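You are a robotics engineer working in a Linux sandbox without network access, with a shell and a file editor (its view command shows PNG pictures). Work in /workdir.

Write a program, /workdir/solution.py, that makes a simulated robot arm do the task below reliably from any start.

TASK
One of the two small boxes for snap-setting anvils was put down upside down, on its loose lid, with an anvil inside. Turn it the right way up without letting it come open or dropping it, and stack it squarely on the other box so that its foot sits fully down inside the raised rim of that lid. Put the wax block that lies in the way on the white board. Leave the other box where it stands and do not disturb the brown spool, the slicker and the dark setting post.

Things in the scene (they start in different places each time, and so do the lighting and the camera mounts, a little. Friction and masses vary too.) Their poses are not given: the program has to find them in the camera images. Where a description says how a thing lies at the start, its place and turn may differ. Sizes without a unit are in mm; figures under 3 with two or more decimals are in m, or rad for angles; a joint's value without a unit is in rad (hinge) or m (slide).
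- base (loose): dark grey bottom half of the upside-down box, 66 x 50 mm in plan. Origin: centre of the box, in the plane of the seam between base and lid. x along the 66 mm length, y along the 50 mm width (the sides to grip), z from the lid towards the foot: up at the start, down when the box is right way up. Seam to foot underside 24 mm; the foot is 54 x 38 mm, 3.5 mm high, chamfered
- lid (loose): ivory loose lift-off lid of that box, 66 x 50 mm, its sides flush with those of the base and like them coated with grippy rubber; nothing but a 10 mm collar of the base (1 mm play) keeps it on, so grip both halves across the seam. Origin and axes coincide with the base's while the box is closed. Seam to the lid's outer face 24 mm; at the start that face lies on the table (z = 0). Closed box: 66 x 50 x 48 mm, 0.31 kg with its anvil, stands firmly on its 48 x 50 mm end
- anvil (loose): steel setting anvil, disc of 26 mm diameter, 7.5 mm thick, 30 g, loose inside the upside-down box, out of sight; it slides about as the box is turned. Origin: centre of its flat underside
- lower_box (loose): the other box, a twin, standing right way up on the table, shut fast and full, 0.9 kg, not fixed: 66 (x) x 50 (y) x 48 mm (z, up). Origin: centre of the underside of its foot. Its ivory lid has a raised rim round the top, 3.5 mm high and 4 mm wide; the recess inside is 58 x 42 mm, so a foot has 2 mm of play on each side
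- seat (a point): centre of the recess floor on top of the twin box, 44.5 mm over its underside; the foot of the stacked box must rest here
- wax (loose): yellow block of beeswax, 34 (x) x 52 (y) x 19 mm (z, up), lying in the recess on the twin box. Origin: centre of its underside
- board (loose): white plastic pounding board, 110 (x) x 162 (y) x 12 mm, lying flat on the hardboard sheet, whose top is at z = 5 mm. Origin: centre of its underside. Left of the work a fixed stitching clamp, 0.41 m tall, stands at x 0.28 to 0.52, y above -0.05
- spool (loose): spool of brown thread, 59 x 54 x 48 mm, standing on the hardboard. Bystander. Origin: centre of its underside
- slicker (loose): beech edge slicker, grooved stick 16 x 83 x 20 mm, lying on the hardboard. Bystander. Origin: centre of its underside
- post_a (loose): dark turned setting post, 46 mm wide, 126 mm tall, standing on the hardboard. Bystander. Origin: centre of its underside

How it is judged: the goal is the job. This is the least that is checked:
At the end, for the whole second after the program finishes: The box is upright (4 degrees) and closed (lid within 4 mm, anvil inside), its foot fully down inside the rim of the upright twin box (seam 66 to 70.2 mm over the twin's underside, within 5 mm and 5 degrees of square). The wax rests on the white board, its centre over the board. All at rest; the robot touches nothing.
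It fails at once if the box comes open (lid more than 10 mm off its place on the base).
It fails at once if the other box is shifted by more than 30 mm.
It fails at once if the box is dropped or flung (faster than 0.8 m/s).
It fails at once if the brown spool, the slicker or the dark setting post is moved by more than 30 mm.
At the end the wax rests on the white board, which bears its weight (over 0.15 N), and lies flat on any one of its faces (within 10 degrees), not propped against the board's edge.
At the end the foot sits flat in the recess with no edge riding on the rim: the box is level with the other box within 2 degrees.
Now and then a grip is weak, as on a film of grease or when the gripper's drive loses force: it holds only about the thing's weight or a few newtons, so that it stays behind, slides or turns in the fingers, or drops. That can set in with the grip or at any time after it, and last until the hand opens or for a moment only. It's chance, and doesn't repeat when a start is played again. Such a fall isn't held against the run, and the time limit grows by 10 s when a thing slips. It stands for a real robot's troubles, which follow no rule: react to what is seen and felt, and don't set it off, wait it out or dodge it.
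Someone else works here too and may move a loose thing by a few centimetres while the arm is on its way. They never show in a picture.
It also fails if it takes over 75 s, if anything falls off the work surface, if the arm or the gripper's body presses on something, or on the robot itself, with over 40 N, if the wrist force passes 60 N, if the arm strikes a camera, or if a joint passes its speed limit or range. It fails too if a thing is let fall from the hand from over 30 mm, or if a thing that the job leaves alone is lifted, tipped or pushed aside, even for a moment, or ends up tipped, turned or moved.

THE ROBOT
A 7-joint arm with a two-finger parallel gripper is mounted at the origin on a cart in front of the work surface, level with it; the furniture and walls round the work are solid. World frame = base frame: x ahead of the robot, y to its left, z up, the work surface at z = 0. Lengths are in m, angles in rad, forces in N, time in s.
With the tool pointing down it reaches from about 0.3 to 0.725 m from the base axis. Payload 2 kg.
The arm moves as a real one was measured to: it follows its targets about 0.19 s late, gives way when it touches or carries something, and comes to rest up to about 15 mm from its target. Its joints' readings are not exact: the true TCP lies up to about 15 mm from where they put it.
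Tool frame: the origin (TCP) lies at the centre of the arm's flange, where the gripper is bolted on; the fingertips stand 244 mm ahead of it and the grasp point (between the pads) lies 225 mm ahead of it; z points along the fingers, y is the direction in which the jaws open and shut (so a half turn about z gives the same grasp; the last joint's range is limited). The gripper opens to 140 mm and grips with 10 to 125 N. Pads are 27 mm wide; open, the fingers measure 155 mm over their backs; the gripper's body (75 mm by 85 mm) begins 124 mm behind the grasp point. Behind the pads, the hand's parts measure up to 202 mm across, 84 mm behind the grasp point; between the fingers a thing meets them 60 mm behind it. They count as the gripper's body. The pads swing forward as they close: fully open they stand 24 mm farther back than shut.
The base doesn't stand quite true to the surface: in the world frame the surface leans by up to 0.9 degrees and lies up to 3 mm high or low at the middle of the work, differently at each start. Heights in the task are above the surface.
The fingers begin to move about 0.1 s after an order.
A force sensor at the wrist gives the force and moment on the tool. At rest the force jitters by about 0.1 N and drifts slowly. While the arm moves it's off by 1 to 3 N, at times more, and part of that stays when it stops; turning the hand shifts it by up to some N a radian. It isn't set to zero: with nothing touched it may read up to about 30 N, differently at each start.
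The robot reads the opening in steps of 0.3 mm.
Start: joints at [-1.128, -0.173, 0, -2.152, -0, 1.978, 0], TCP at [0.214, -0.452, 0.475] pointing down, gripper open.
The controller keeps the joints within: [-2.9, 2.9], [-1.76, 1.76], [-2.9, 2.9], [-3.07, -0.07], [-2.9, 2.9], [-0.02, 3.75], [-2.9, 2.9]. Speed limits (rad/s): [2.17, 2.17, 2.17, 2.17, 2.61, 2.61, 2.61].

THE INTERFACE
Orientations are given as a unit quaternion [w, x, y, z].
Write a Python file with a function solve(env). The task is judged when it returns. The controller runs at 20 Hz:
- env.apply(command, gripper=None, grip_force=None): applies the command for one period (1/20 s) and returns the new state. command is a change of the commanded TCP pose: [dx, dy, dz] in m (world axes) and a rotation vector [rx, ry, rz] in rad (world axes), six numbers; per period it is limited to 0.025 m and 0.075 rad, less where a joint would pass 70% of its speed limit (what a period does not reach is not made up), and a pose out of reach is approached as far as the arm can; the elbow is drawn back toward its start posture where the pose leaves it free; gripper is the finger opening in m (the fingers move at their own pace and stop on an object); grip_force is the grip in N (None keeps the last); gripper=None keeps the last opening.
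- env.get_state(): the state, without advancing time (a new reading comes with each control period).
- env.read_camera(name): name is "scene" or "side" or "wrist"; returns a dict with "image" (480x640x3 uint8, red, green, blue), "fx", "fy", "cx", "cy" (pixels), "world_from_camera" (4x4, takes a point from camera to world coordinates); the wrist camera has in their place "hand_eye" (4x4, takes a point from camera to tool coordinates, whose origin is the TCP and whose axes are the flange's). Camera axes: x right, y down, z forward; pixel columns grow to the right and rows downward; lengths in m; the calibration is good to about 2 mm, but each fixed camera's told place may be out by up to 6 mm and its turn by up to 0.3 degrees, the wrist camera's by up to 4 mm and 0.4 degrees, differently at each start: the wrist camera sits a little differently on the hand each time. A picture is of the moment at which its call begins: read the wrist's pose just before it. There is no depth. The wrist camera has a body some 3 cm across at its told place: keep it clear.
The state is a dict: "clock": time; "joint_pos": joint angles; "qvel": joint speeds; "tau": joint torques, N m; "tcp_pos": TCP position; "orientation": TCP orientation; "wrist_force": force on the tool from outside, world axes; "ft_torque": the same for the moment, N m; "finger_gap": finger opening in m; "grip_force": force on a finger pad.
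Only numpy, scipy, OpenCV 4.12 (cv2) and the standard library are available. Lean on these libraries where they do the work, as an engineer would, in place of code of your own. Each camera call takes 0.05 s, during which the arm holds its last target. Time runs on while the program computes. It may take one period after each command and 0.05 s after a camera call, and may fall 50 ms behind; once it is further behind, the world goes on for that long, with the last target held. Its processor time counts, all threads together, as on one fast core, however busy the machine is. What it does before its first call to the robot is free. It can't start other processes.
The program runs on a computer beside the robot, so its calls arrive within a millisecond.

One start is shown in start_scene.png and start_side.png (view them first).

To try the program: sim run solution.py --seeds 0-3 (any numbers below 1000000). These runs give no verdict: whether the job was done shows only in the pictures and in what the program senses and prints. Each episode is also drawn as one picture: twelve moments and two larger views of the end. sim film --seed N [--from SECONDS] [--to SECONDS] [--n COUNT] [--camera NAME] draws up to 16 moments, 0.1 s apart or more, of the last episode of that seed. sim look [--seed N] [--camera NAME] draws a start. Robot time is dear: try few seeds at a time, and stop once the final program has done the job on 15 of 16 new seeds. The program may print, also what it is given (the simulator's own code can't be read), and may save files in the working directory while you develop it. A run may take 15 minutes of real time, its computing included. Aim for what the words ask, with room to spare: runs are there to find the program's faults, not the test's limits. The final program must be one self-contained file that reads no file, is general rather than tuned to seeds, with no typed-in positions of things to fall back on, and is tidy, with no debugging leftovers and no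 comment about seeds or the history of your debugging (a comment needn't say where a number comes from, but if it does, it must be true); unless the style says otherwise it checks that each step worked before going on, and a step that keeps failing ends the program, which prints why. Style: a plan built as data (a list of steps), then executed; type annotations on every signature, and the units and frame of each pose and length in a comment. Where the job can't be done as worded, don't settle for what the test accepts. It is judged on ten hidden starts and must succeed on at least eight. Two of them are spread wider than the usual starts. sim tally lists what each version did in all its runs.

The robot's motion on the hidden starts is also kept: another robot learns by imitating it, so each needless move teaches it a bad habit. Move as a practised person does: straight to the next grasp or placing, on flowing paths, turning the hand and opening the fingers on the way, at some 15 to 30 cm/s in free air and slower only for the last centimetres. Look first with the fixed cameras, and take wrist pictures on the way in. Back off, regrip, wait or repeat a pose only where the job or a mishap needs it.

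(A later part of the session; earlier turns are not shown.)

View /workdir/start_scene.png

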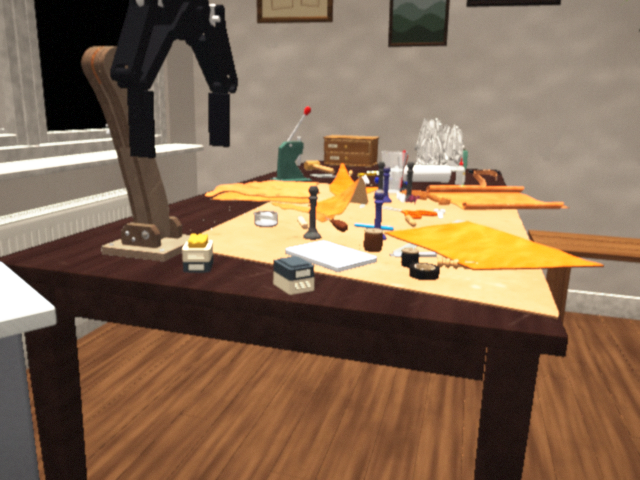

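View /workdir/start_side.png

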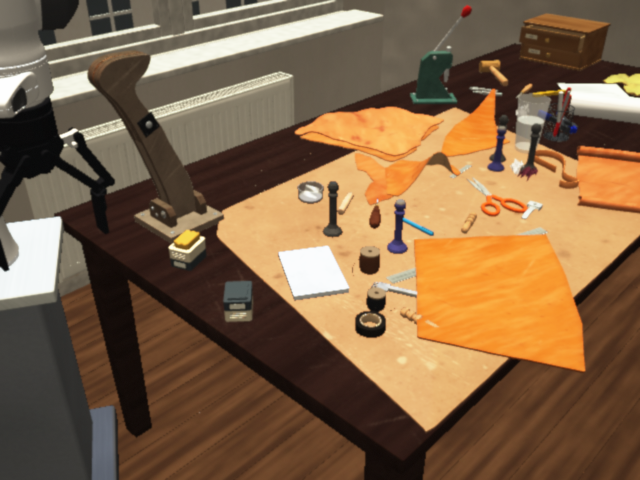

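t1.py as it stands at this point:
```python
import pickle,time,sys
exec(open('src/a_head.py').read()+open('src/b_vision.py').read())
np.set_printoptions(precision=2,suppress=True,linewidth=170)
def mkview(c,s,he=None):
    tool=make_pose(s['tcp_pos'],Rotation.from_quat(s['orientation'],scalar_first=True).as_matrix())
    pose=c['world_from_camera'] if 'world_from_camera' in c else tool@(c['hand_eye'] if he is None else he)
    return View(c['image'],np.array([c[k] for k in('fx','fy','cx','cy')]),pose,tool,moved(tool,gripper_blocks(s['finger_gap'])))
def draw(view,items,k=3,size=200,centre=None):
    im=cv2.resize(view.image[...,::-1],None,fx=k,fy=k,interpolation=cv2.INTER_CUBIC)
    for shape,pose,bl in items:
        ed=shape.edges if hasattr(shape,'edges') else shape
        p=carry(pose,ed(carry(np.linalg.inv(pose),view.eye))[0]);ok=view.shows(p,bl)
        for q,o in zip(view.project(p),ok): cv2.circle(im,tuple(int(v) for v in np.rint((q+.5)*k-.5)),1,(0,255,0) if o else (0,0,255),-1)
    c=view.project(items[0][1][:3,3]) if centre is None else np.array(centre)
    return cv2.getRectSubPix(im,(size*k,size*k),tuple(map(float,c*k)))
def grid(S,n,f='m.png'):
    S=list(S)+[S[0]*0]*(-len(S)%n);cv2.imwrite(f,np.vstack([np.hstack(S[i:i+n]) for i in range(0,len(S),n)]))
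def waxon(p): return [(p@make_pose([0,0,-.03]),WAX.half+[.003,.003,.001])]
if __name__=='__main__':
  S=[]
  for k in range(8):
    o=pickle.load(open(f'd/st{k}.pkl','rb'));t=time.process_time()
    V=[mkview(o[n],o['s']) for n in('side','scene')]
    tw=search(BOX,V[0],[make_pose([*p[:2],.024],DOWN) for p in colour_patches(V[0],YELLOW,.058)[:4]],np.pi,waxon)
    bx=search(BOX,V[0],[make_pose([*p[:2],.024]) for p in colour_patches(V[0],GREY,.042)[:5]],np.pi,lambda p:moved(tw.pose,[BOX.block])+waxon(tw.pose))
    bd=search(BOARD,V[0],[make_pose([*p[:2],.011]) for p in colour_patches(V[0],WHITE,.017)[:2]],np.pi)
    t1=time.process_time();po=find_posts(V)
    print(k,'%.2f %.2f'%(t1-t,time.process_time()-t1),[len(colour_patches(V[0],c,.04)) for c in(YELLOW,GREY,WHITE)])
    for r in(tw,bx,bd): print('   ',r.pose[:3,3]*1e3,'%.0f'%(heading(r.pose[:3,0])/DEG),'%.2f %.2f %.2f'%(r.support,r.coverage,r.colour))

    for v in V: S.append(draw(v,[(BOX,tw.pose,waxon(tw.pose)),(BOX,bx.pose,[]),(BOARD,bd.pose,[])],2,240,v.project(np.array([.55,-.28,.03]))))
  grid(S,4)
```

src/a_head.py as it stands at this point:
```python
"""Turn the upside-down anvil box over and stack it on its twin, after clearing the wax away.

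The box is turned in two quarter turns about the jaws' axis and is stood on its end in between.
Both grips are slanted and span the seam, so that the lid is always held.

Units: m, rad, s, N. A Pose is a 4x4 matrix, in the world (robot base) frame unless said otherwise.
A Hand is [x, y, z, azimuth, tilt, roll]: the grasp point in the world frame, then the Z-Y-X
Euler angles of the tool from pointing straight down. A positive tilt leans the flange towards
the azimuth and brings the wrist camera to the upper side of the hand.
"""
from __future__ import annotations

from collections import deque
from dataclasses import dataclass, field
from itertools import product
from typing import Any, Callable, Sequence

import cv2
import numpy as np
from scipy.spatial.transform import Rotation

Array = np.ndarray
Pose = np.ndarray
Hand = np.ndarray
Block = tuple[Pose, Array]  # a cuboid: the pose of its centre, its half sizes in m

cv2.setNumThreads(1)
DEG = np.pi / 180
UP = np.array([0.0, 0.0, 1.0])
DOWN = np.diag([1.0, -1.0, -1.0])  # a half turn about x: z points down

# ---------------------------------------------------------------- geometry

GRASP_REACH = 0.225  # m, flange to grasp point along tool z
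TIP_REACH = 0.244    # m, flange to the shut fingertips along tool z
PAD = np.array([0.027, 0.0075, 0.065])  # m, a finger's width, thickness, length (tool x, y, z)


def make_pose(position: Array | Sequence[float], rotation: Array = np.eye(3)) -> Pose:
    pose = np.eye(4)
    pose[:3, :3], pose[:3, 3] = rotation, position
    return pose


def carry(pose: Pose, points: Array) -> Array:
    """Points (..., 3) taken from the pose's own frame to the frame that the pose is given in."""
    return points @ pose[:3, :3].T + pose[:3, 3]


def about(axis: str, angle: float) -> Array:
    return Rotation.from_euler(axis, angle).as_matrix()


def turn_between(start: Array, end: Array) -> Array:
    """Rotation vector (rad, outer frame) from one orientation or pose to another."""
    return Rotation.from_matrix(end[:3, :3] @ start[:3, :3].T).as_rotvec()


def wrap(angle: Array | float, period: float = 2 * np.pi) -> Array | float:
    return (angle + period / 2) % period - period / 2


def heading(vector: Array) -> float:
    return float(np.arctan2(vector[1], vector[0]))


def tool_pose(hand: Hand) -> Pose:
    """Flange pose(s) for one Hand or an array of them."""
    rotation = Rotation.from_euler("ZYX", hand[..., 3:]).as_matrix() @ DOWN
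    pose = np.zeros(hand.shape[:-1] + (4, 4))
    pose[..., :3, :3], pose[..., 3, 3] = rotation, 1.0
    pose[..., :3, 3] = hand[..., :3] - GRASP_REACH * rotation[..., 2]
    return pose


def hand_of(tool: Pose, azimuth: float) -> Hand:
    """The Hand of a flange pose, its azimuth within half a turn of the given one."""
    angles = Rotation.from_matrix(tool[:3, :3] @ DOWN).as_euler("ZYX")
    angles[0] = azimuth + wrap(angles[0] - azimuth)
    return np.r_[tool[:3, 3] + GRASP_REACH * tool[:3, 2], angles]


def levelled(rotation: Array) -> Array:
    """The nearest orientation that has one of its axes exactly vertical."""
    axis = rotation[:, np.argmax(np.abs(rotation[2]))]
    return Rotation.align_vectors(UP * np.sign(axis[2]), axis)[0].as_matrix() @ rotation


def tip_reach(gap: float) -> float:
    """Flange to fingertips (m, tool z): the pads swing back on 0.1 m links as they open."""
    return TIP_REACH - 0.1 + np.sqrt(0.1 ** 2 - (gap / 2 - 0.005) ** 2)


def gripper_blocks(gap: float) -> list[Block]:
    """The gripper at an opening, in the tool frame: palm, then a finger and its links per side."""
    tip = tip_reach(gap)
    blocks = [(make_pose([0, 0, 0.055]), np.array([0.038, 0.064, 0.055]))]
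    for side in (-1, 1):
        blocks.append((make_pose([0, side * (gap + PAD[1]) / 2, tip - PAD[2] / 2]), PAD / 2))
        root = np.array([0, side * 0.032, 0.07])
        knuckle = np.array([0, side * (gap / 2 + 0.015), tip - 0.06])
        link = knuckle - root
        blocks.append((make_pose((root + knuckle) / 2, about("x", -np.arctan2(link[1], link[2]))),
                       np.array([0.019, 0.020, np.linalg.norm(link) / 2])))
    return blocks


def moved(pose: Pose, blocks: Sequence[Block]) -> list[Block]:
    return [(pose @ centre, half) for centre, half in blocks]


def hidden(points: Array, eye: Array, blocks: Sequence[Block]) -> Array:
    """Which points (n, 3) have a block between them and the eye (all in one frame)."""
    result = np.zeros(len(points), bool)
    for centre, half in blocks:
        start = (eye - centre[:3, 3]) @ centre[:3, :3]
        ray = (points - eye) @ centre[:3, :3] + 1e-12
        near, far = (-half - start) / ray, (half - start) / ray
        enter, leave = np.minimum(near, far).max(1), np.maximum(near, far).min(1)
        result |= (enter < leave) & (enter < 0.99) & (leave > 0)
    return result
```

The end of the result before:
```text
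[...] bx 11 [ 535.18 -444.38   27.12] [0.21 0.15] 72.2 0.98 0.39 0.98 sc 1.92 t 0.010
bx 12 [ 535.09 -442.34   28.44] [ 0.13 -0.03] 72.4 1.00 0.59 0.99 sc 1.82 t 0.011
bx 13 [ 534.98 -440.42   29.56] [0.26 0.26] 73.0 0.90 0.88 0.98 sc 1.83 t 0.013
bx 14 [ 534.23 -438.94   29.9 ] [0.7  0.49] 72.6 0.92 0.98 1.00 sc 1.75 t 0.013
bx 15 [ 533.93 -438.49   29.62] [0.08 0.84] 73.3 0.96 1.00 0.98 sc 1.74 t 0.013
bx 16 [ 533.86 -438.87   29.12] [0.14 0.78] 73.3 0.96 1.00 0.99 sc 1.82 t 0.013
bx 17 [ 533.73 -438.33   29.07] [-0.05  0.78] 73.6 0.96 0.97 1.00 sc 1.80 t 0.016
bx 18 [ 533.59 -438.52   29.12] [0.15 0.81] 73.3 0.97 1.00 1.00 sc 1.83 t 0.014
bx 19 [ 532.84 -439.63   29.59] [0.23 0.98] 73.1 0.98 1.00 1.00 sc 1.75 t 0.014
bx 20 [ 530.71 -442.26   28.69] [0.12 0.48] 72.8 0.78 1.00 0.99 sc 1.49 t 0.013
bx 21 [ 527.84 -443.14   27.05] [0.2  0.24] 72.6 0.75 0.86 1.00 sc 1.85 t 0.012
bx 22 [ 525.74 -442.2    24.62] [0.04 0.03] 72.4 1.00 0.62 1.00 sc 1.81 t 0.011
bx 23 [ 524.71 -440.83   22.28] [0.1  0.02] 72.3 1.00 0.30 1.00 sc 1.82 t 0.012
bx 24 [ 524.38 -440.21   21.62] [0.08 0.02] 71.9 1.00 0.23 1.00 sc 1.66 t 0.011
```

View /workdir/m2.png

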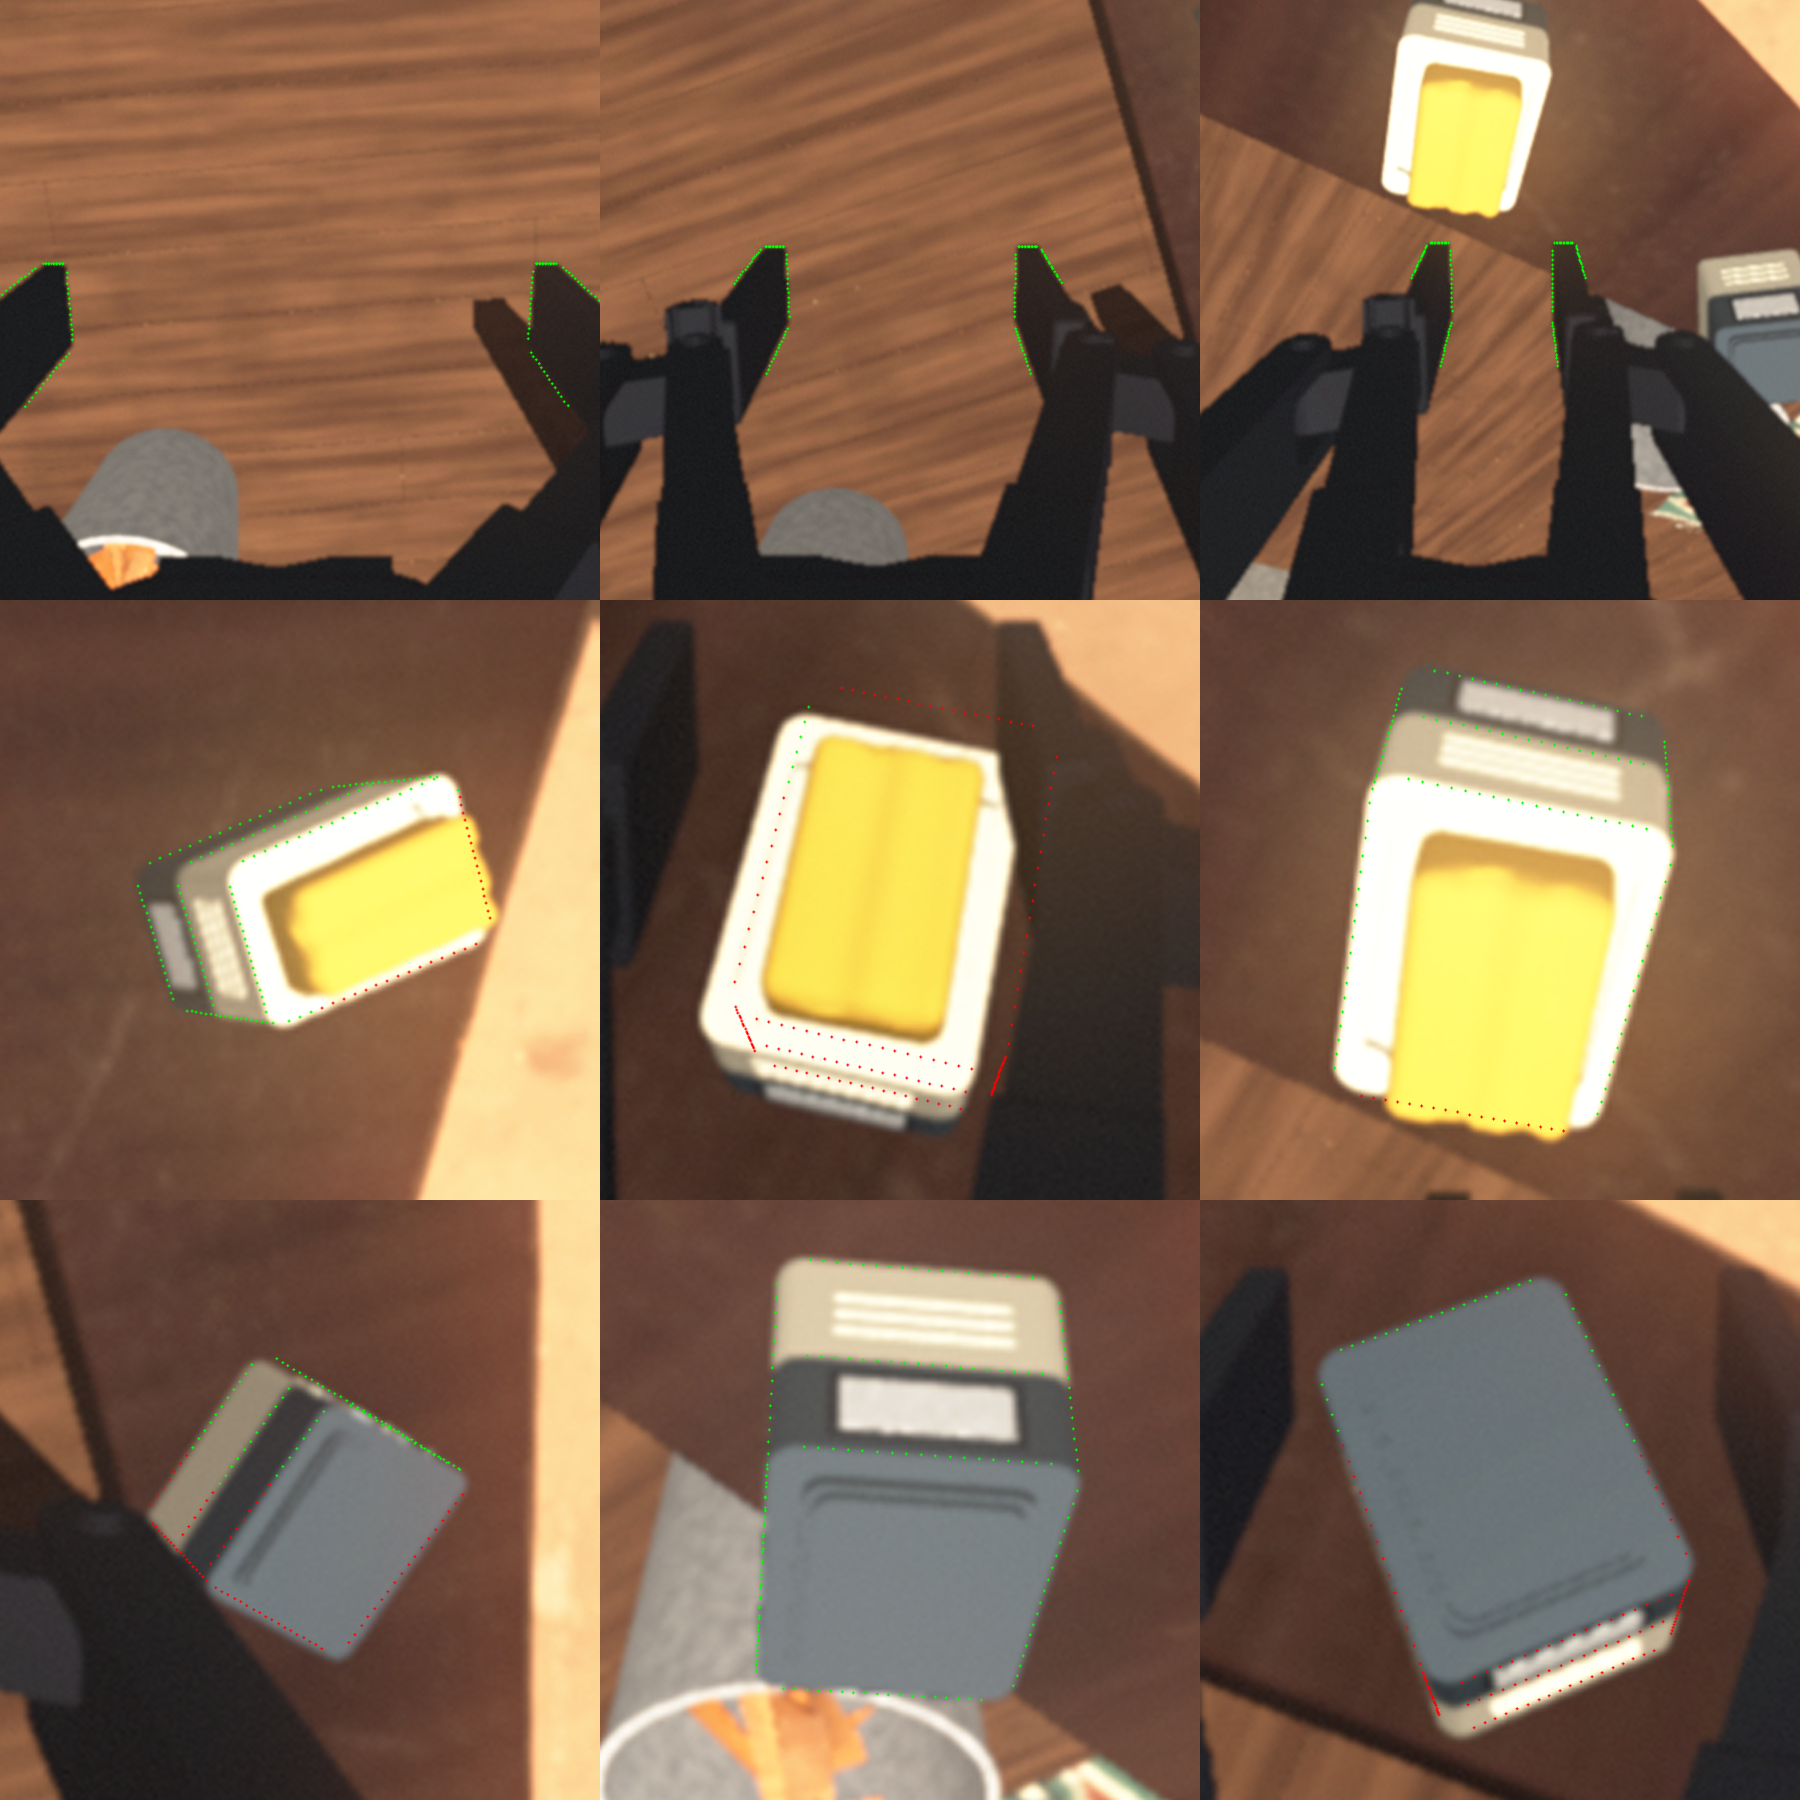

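```bash
cd /workdir; python3 - <<'E'
s=open('src/a_head.py').read()
s=s.replace("(make_pose([0, 0, 0.055]), np.array([0.038, 0.064, 0.055]))","(make_pose([0, 0, 0.046]), np.array([0.018, 0.064, 0.046]))")
s=s.replace("side * 0.032, 0.07]","side * 0.025, 0.065]").replace("gap / 2 + 0.015), tip - 0.06]","gap / 2 + 0.021), tip - 0.065]").replace("[0.019, 0.020,","[0.018, 0.019,")
open('src/a_head.py','w').write(s)
E
cat > t3.py <<'E'
from t1 import *
import t1
log,pics=pickle.load(open('d/p1.pkl','rb'))
W=[p for p in pics if p['name']=='wrist']
he=make_pose([-.00065,-.0032,-.0002])@W[0]['hand_eye']
# straightness
for i in (3,7,10,16,24):
    im=W[i]['image'];m=((im[...,0]>190)&(im[...,1]>120)).astype('u1');m=cv2.morphologyEx(m,cv2.MORPH_OPEN,np.ones((5,5)))
    n,l,st,_=cv2.connectedComponentsWithStats(m);m=(l==1+st[1:,4].argmax())
    rows=range(*{3:(90,470),7:(90,470),10:(5,300),16:(5,260),24:(130,380)}[i]);P=np.array([(r,np.argmax(m[r])) for r in rows if m[r].any()])
    c=np.polyfit(P[:,0],P[:,1],2);print(i,len(P),P[0],P[-1],'sag px',c[0]*(np.ptp(P[:,0])/2)**2,np.std(np.polyval(c,P[:,0])-P[:,1]))
v=mkview(W[10],W[10]['s']);print(v.image[200,243:256].T, v.image[165,246:262].T, v.image[135:175,272].T,sep='\n')
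v=mkview(W[17],W[17]['s']);print(v.image[160,288:302].T,v.image[160:178,303].T,sep='\n')
tw=make_pose([.472,-.25,.03],about('z',49.6*DEG)@DOWN);bx=make_pose([.534,-.438,.029],about('z',73*DEG))
for g in (1,2.2):
  t1.GAMMA=g
  for name,P,bl,idx in(('tw',tw,waxon,(7,8,9,10,12,13)),('bx',bx,lambda p:[],(14,16,17,24))):
    for i in idx:
      v=mkview(W[i],W[i]['s'],he);p,sc=sweep(BOX,[P],[v],.02,.003,bl(P))
      r=sight(BOX,p,[v],p,resting_spread(p,.02,.1),bl(p),(7,5,3,2.5,2.5,2.5))
      pts,tan,dk=BOX.edges(carry(np.linalg.inv(r.pose),v.eye));w=carry(r.pose,pts);ok=v.shows(w,bl(r.pose)+moved(r.pose,BOX.bumps))
      px=v.project(w);n=(v.project(carry(r.pose,pts+1e-4*tan))-px)[:,::-1]*(1,-1);n/=np.linalg.norm(n,axis=1)[:,None]
      n*=np.sign(((px-px.mean(0))*n).sum(1))[:,None]
      off,f=v.find_edges(px,n,np.zeros(len(n)),2.5);G={}
      for q,t,o,k in zip(pts,tan,off,ok&f):
          if k: G.setdefault(('V%+d%s'%(np.sign(q[1]),'L' if q[2]<0 else 'B')) if abs(t[2])>.5 else ('%s%+d@%d'%('y' if abs(t[0])>.5 else 'x',np.sign(q[1] if abs(t[0])>.5 else q[0]),q[2]*1e3)),[]).append(o)
      print(g,name,i,r.pose[:3,3]*1e3,r.pose[:2,2]/DEG*np.sign(r.pose[2,2]),'%.2f %.2f'%(r.support,r.coverage),' '.join('%s:%.2f'%(k,np.median(x)) for k,x in G.items()))
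E
python3 t3.py
```

```text
3 380 [ 90 557] [469 601] sag px 13.437930716517267 5.980324467475508
7 350 [ 90 291] [439 635] sag px 0.831887461197692 0.7193900722043585
10 295 [  5 289] [299 556] sag px -0.7823219760515637 0.8242722514269517
16 255 [  5 402] [259 488] sag px 1.6334542327161998 0.5452284598799281
24 250 [130 125] [379 612] sag px 1.0679428828463835 1.0269611142312418
[[117 118 119 118 119 129 206 255 255 255 255 255 255]
 [ 82  81  82  82  80  95 174 253 255 255 255 255 255]
 [ 59  58  59  59  57  71 138 227 252 253 253 253 252]]
[[124 125 123 123 125 123 127 176 253 255 255 255 255 255 255 255]
 [ 90  90  88  90  89  89  93 142 238 255 255 255 255 255 255 255]
 [ 67  67  65  67  68  66  70 112 199 249 253 253 252 252 251 252]]
[[115 150 186 205 207 208 208 208 210 213 216 224 227 220 212 211 211 235 255 255 255 255 255 255 255 255 255 255 255 255 240 216 209 209 211 210 214 215 222 237]
 [103 137 169 185 188 189 190 188 191 192 195 207 211 200 192 191 190 222 252 255 255 255 255 255 255 255 255 255 255 253 214 167 159 161 162 161 163 165 172 189]
 [ 89 113 140 153 155 155 156 155 157 159 159 169 174 164 156 157 155 181 230 250 253 253 253 253 253 253 253 253 252 225 143  91  79  79  80  78  81  82  83  87]]
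[[107 107 105 105 104 110 139 179 202 211 218 219 220 222]
 [ 73  74  73  73  69  80 119 161 185 193 199 201 203 206]
 [ 61  61  60  59  56  68 100 136 155 162 166 169 170 172]]
[[221 223 222 222 222 221 222 223 206 153 101  85  84  85  85  84  87  85]
 [205 205 205 205 205 203 206 204 188 142  97  85  84  84  85  85  87  87]
 [171 173 173 172 171 171 173 172 160 124  91  83  83  84  84  83  85  84]]
1 tw 7 [ 474.02 -255.67   33.2 ] [0.41 6.51] 0.94 0.86 x+1@-24:0.41 y-1@-24:0.12 y+1@-24:0.03 x+1@20:0.42 V-1L:-0.09 V-1B:-0.69 V+1L:-0.03 V+1B:-0.53
1 tw 8 [ 473.68 -254.54   28.4 ] [0.44 6.46] 0.87 0.94 x+1@-24:-0.41 y-1@-24:0.14 y+1@-24:1.11 x+1@20:-0.05 V-1L:-0.24 V-1B:-1.33 V+1L:0.51 V+1B:-1.30
1 tw 9 [ 464.59 -253.49   28.54] [ 1.26 -4.67] 0.68 0.82 x-1@-24:0.22 y-1@-24:0.01 y+1@-24:0.14 x-1@20:-0.04 V-1L:-3.39 V-1B:-3.23 V+1L:-0.42 V+1B:-2.37
1 tw 10 [ 477.55 -249.85   32.78] [1.74 3.29] 0.90 0.88 x+1@-24:0.05 y-1@-24:0.18 y+1@-24:0.09 x+1@0:-0.06 x+1@20:0.10 V-1L:-0.40 V-1B:-0.44 V+1L:-0.42 V+1B:-0.49
1 tw 12 [ 477.27 -250.12   31.69] [1.67 2.84] 0.90 0.88 x+1@-24:0.03 y-1@-24:0.17 y+1@-24:0.15 x+1@0:0.02 x+1@20:0.06 V-1L:-0.48 V-1B:-0.43 V+1L:-0.49 V+1B:-0.53
1 tw 13 [ 476.74 -250.07   30.24] [1.66 1.83] 0.94 0.74 x+1@-24:-0.01 y-1@-24:0.09 y+1@-24:0.04 x+1@0:0.16 x+1@20:-0.14 y+1@20:-0.01 V+1L:-0.02 V+1B:0.04 V-1L:-0.51
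1 bx 14 [ 537.66 -438.86   29.91] [0.83 0.42] 0.92 0.98 x+1@-24:0.05 y+1@-24:0.25 x+1@0:-0.15 x-1@20:-0.10 x+1@20:0.05 y-1@20:0.24 y+1@20:0.44 V+1L:-0.31 V+1B:0.37 V-1L:0.02 V-1B:-0.54
1 bx 16 [ 537.29 -438.53   29.11] [0.07 0.8 ] 0.96 1.00 x+1@-24:0.06 x+1@0:-0.34 x-1@20:0.09 x+1@20:0.13 y-1@20:0.15 y+1@20:0.15 V-1L:-0.06 V-1B:-0.22 V+1L:0.01 V+1B:-0.07
1 bx 17 [ 537.14 -437.8    29.15] [-0.12  0.92] 0.96 1.00 x+1@-24:0.13 x+1@0:-0.43 x-1@20:0.28 x+1@20:-0.14 y-1@20:0.11 y+1@20:-0.02 V-1L:-0.07 V-1B:-0.16 V+1L:-0.08 V+1B:-0.11
1 bx 24 [ 526.28 -443.03   25.16] [ 0.58 -0.03] 0.91 1.00 x-1@-24:-0.07 y+1@-24:0.08 x-1@0:0.29 x-1@20:-0.31 x+1@20:0.01 y-1@20:0.01 y+1@20:0.09 V-1L:-0.05 V-1B:-1.72 V+1L:-0.13 V+1B:-0.14
2.2 tw 7 [ 473.79 -256.67   28.92] [0.46 7.03] 0.93 0.86 x+1@-24:0.24 y-1@-24:0.16 y+1@-24:0.03 x+1@20:0.51 V-1L:-0.24 V-1B:-0.81 V+1L:-0.05 V+1B:-0.58
2.2 tw 8 [ 473.34 -253.97   31.19] [1.95 4.77] 0.86 0.81 x+1@-24:0.12 y-1@-24:0.04 y+1@-24:-0.11 x+1@20:-0.04 V-1L:0.02 V-1B:-1.24 V+1L:0.24 V+1B:-1.90
2.2 tw 9 [ 464.13 -252.43   26.06] [ 2.78 -6.36] 0.77 0.83 x-1@-24:0.14 y-1@-24:0.01 y+1@-24:0.14 x-1@20:-0.03 V-1L:-3.70 V-1B:-3.78 V+1L:-0.66 V+1B:-3.12
2.2 tw 10 [ 477.19 -250.32   31.82] [1.82 3.28] 0.90 0.88 x+1@-24:0.04 y-1@-24:0.16 y+1@-24:0.07 x+1@0:0.03 x+1@20:0.04 V-1L:-0.46 V-1B:-0.60 V+1L:-0.41 V+1B:-0.49
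2.2 tw 12 [ 477.   -250.44   30.98] [1.69 2.89] 0.90 0.88 x+1@-24:0.01 y-1@-24:0.13 y+1@-24:0.08 x+1@0:0.13 x+1@20:-0.02 V-1L:-0.52 V-1B:-0.15 V+1L:-0.54 V+1B:-0.60
2.2 tw 13 [ 476.38 -250.31   29.35] [1.69 1.84] 0.94 0.74 x+1@-24:0.00 y-1@-24:0.14 y+1@-24:0.03 x+1@0:0.23 x+1@20:-0.18 y+1@20:-0.01 V+1L:-0.01 V+1B:0.04 V-1L:-0.41
2.2 bx 14 [ 537.46 -439.16   29.75] [0.95 0.57] 0.89 0.97 x+1@-24:-0.06 y+1@-24:0.03 x+1@0:0.16 x-1@20:-0.11 x+1@20:-0.10 y-1@20:0.18 y+1@20:0.66 V+1L:-0.18 V+1B:0.36 V-1L:0.06 V-1B:-0.31
2.2 bx 16 [ 537.11 -438.91   28.83] [0.15 0.89] 0.96 1.00 x+1@-24:0.00 y+1@-24:-0.07 x+1@0:0.04 x-1@20:0.02 x+1@20:0.00 y-1@20:0.11 y+1@20:0.08 V+1L:0.14 V+1B:0.16 V-1L:-0.18 V-1B:-0.09
2.2 bx 17 [ 536.98 -438.24   28.83] [-0.06  0.96] 0.96 1.00 x+1@-24:0.03 x+1@0:-0.01 x-1@20:0.23 x+1@20:0.01 y-1@20:0.07 y+1@20:0.02 V-1L:-0.25 V-1B:-0.10 V+1L:-0.20 V+1B:-0.07
2.2 bx 24 [ 526.59 -442.7    23.89] [ 0.35 -0.38] 0.93 1.00 x-1@-24:-0.04 y+1@-24:0.12 x-1@0:0.57 x-1@20:-0.25 x+1@20:0.03 y-1@20:-0.11 y+1@20:0.08 V-1L:0.04 V-1B:-1.57 V+1L:-0.17 V+1B:-0.16
```

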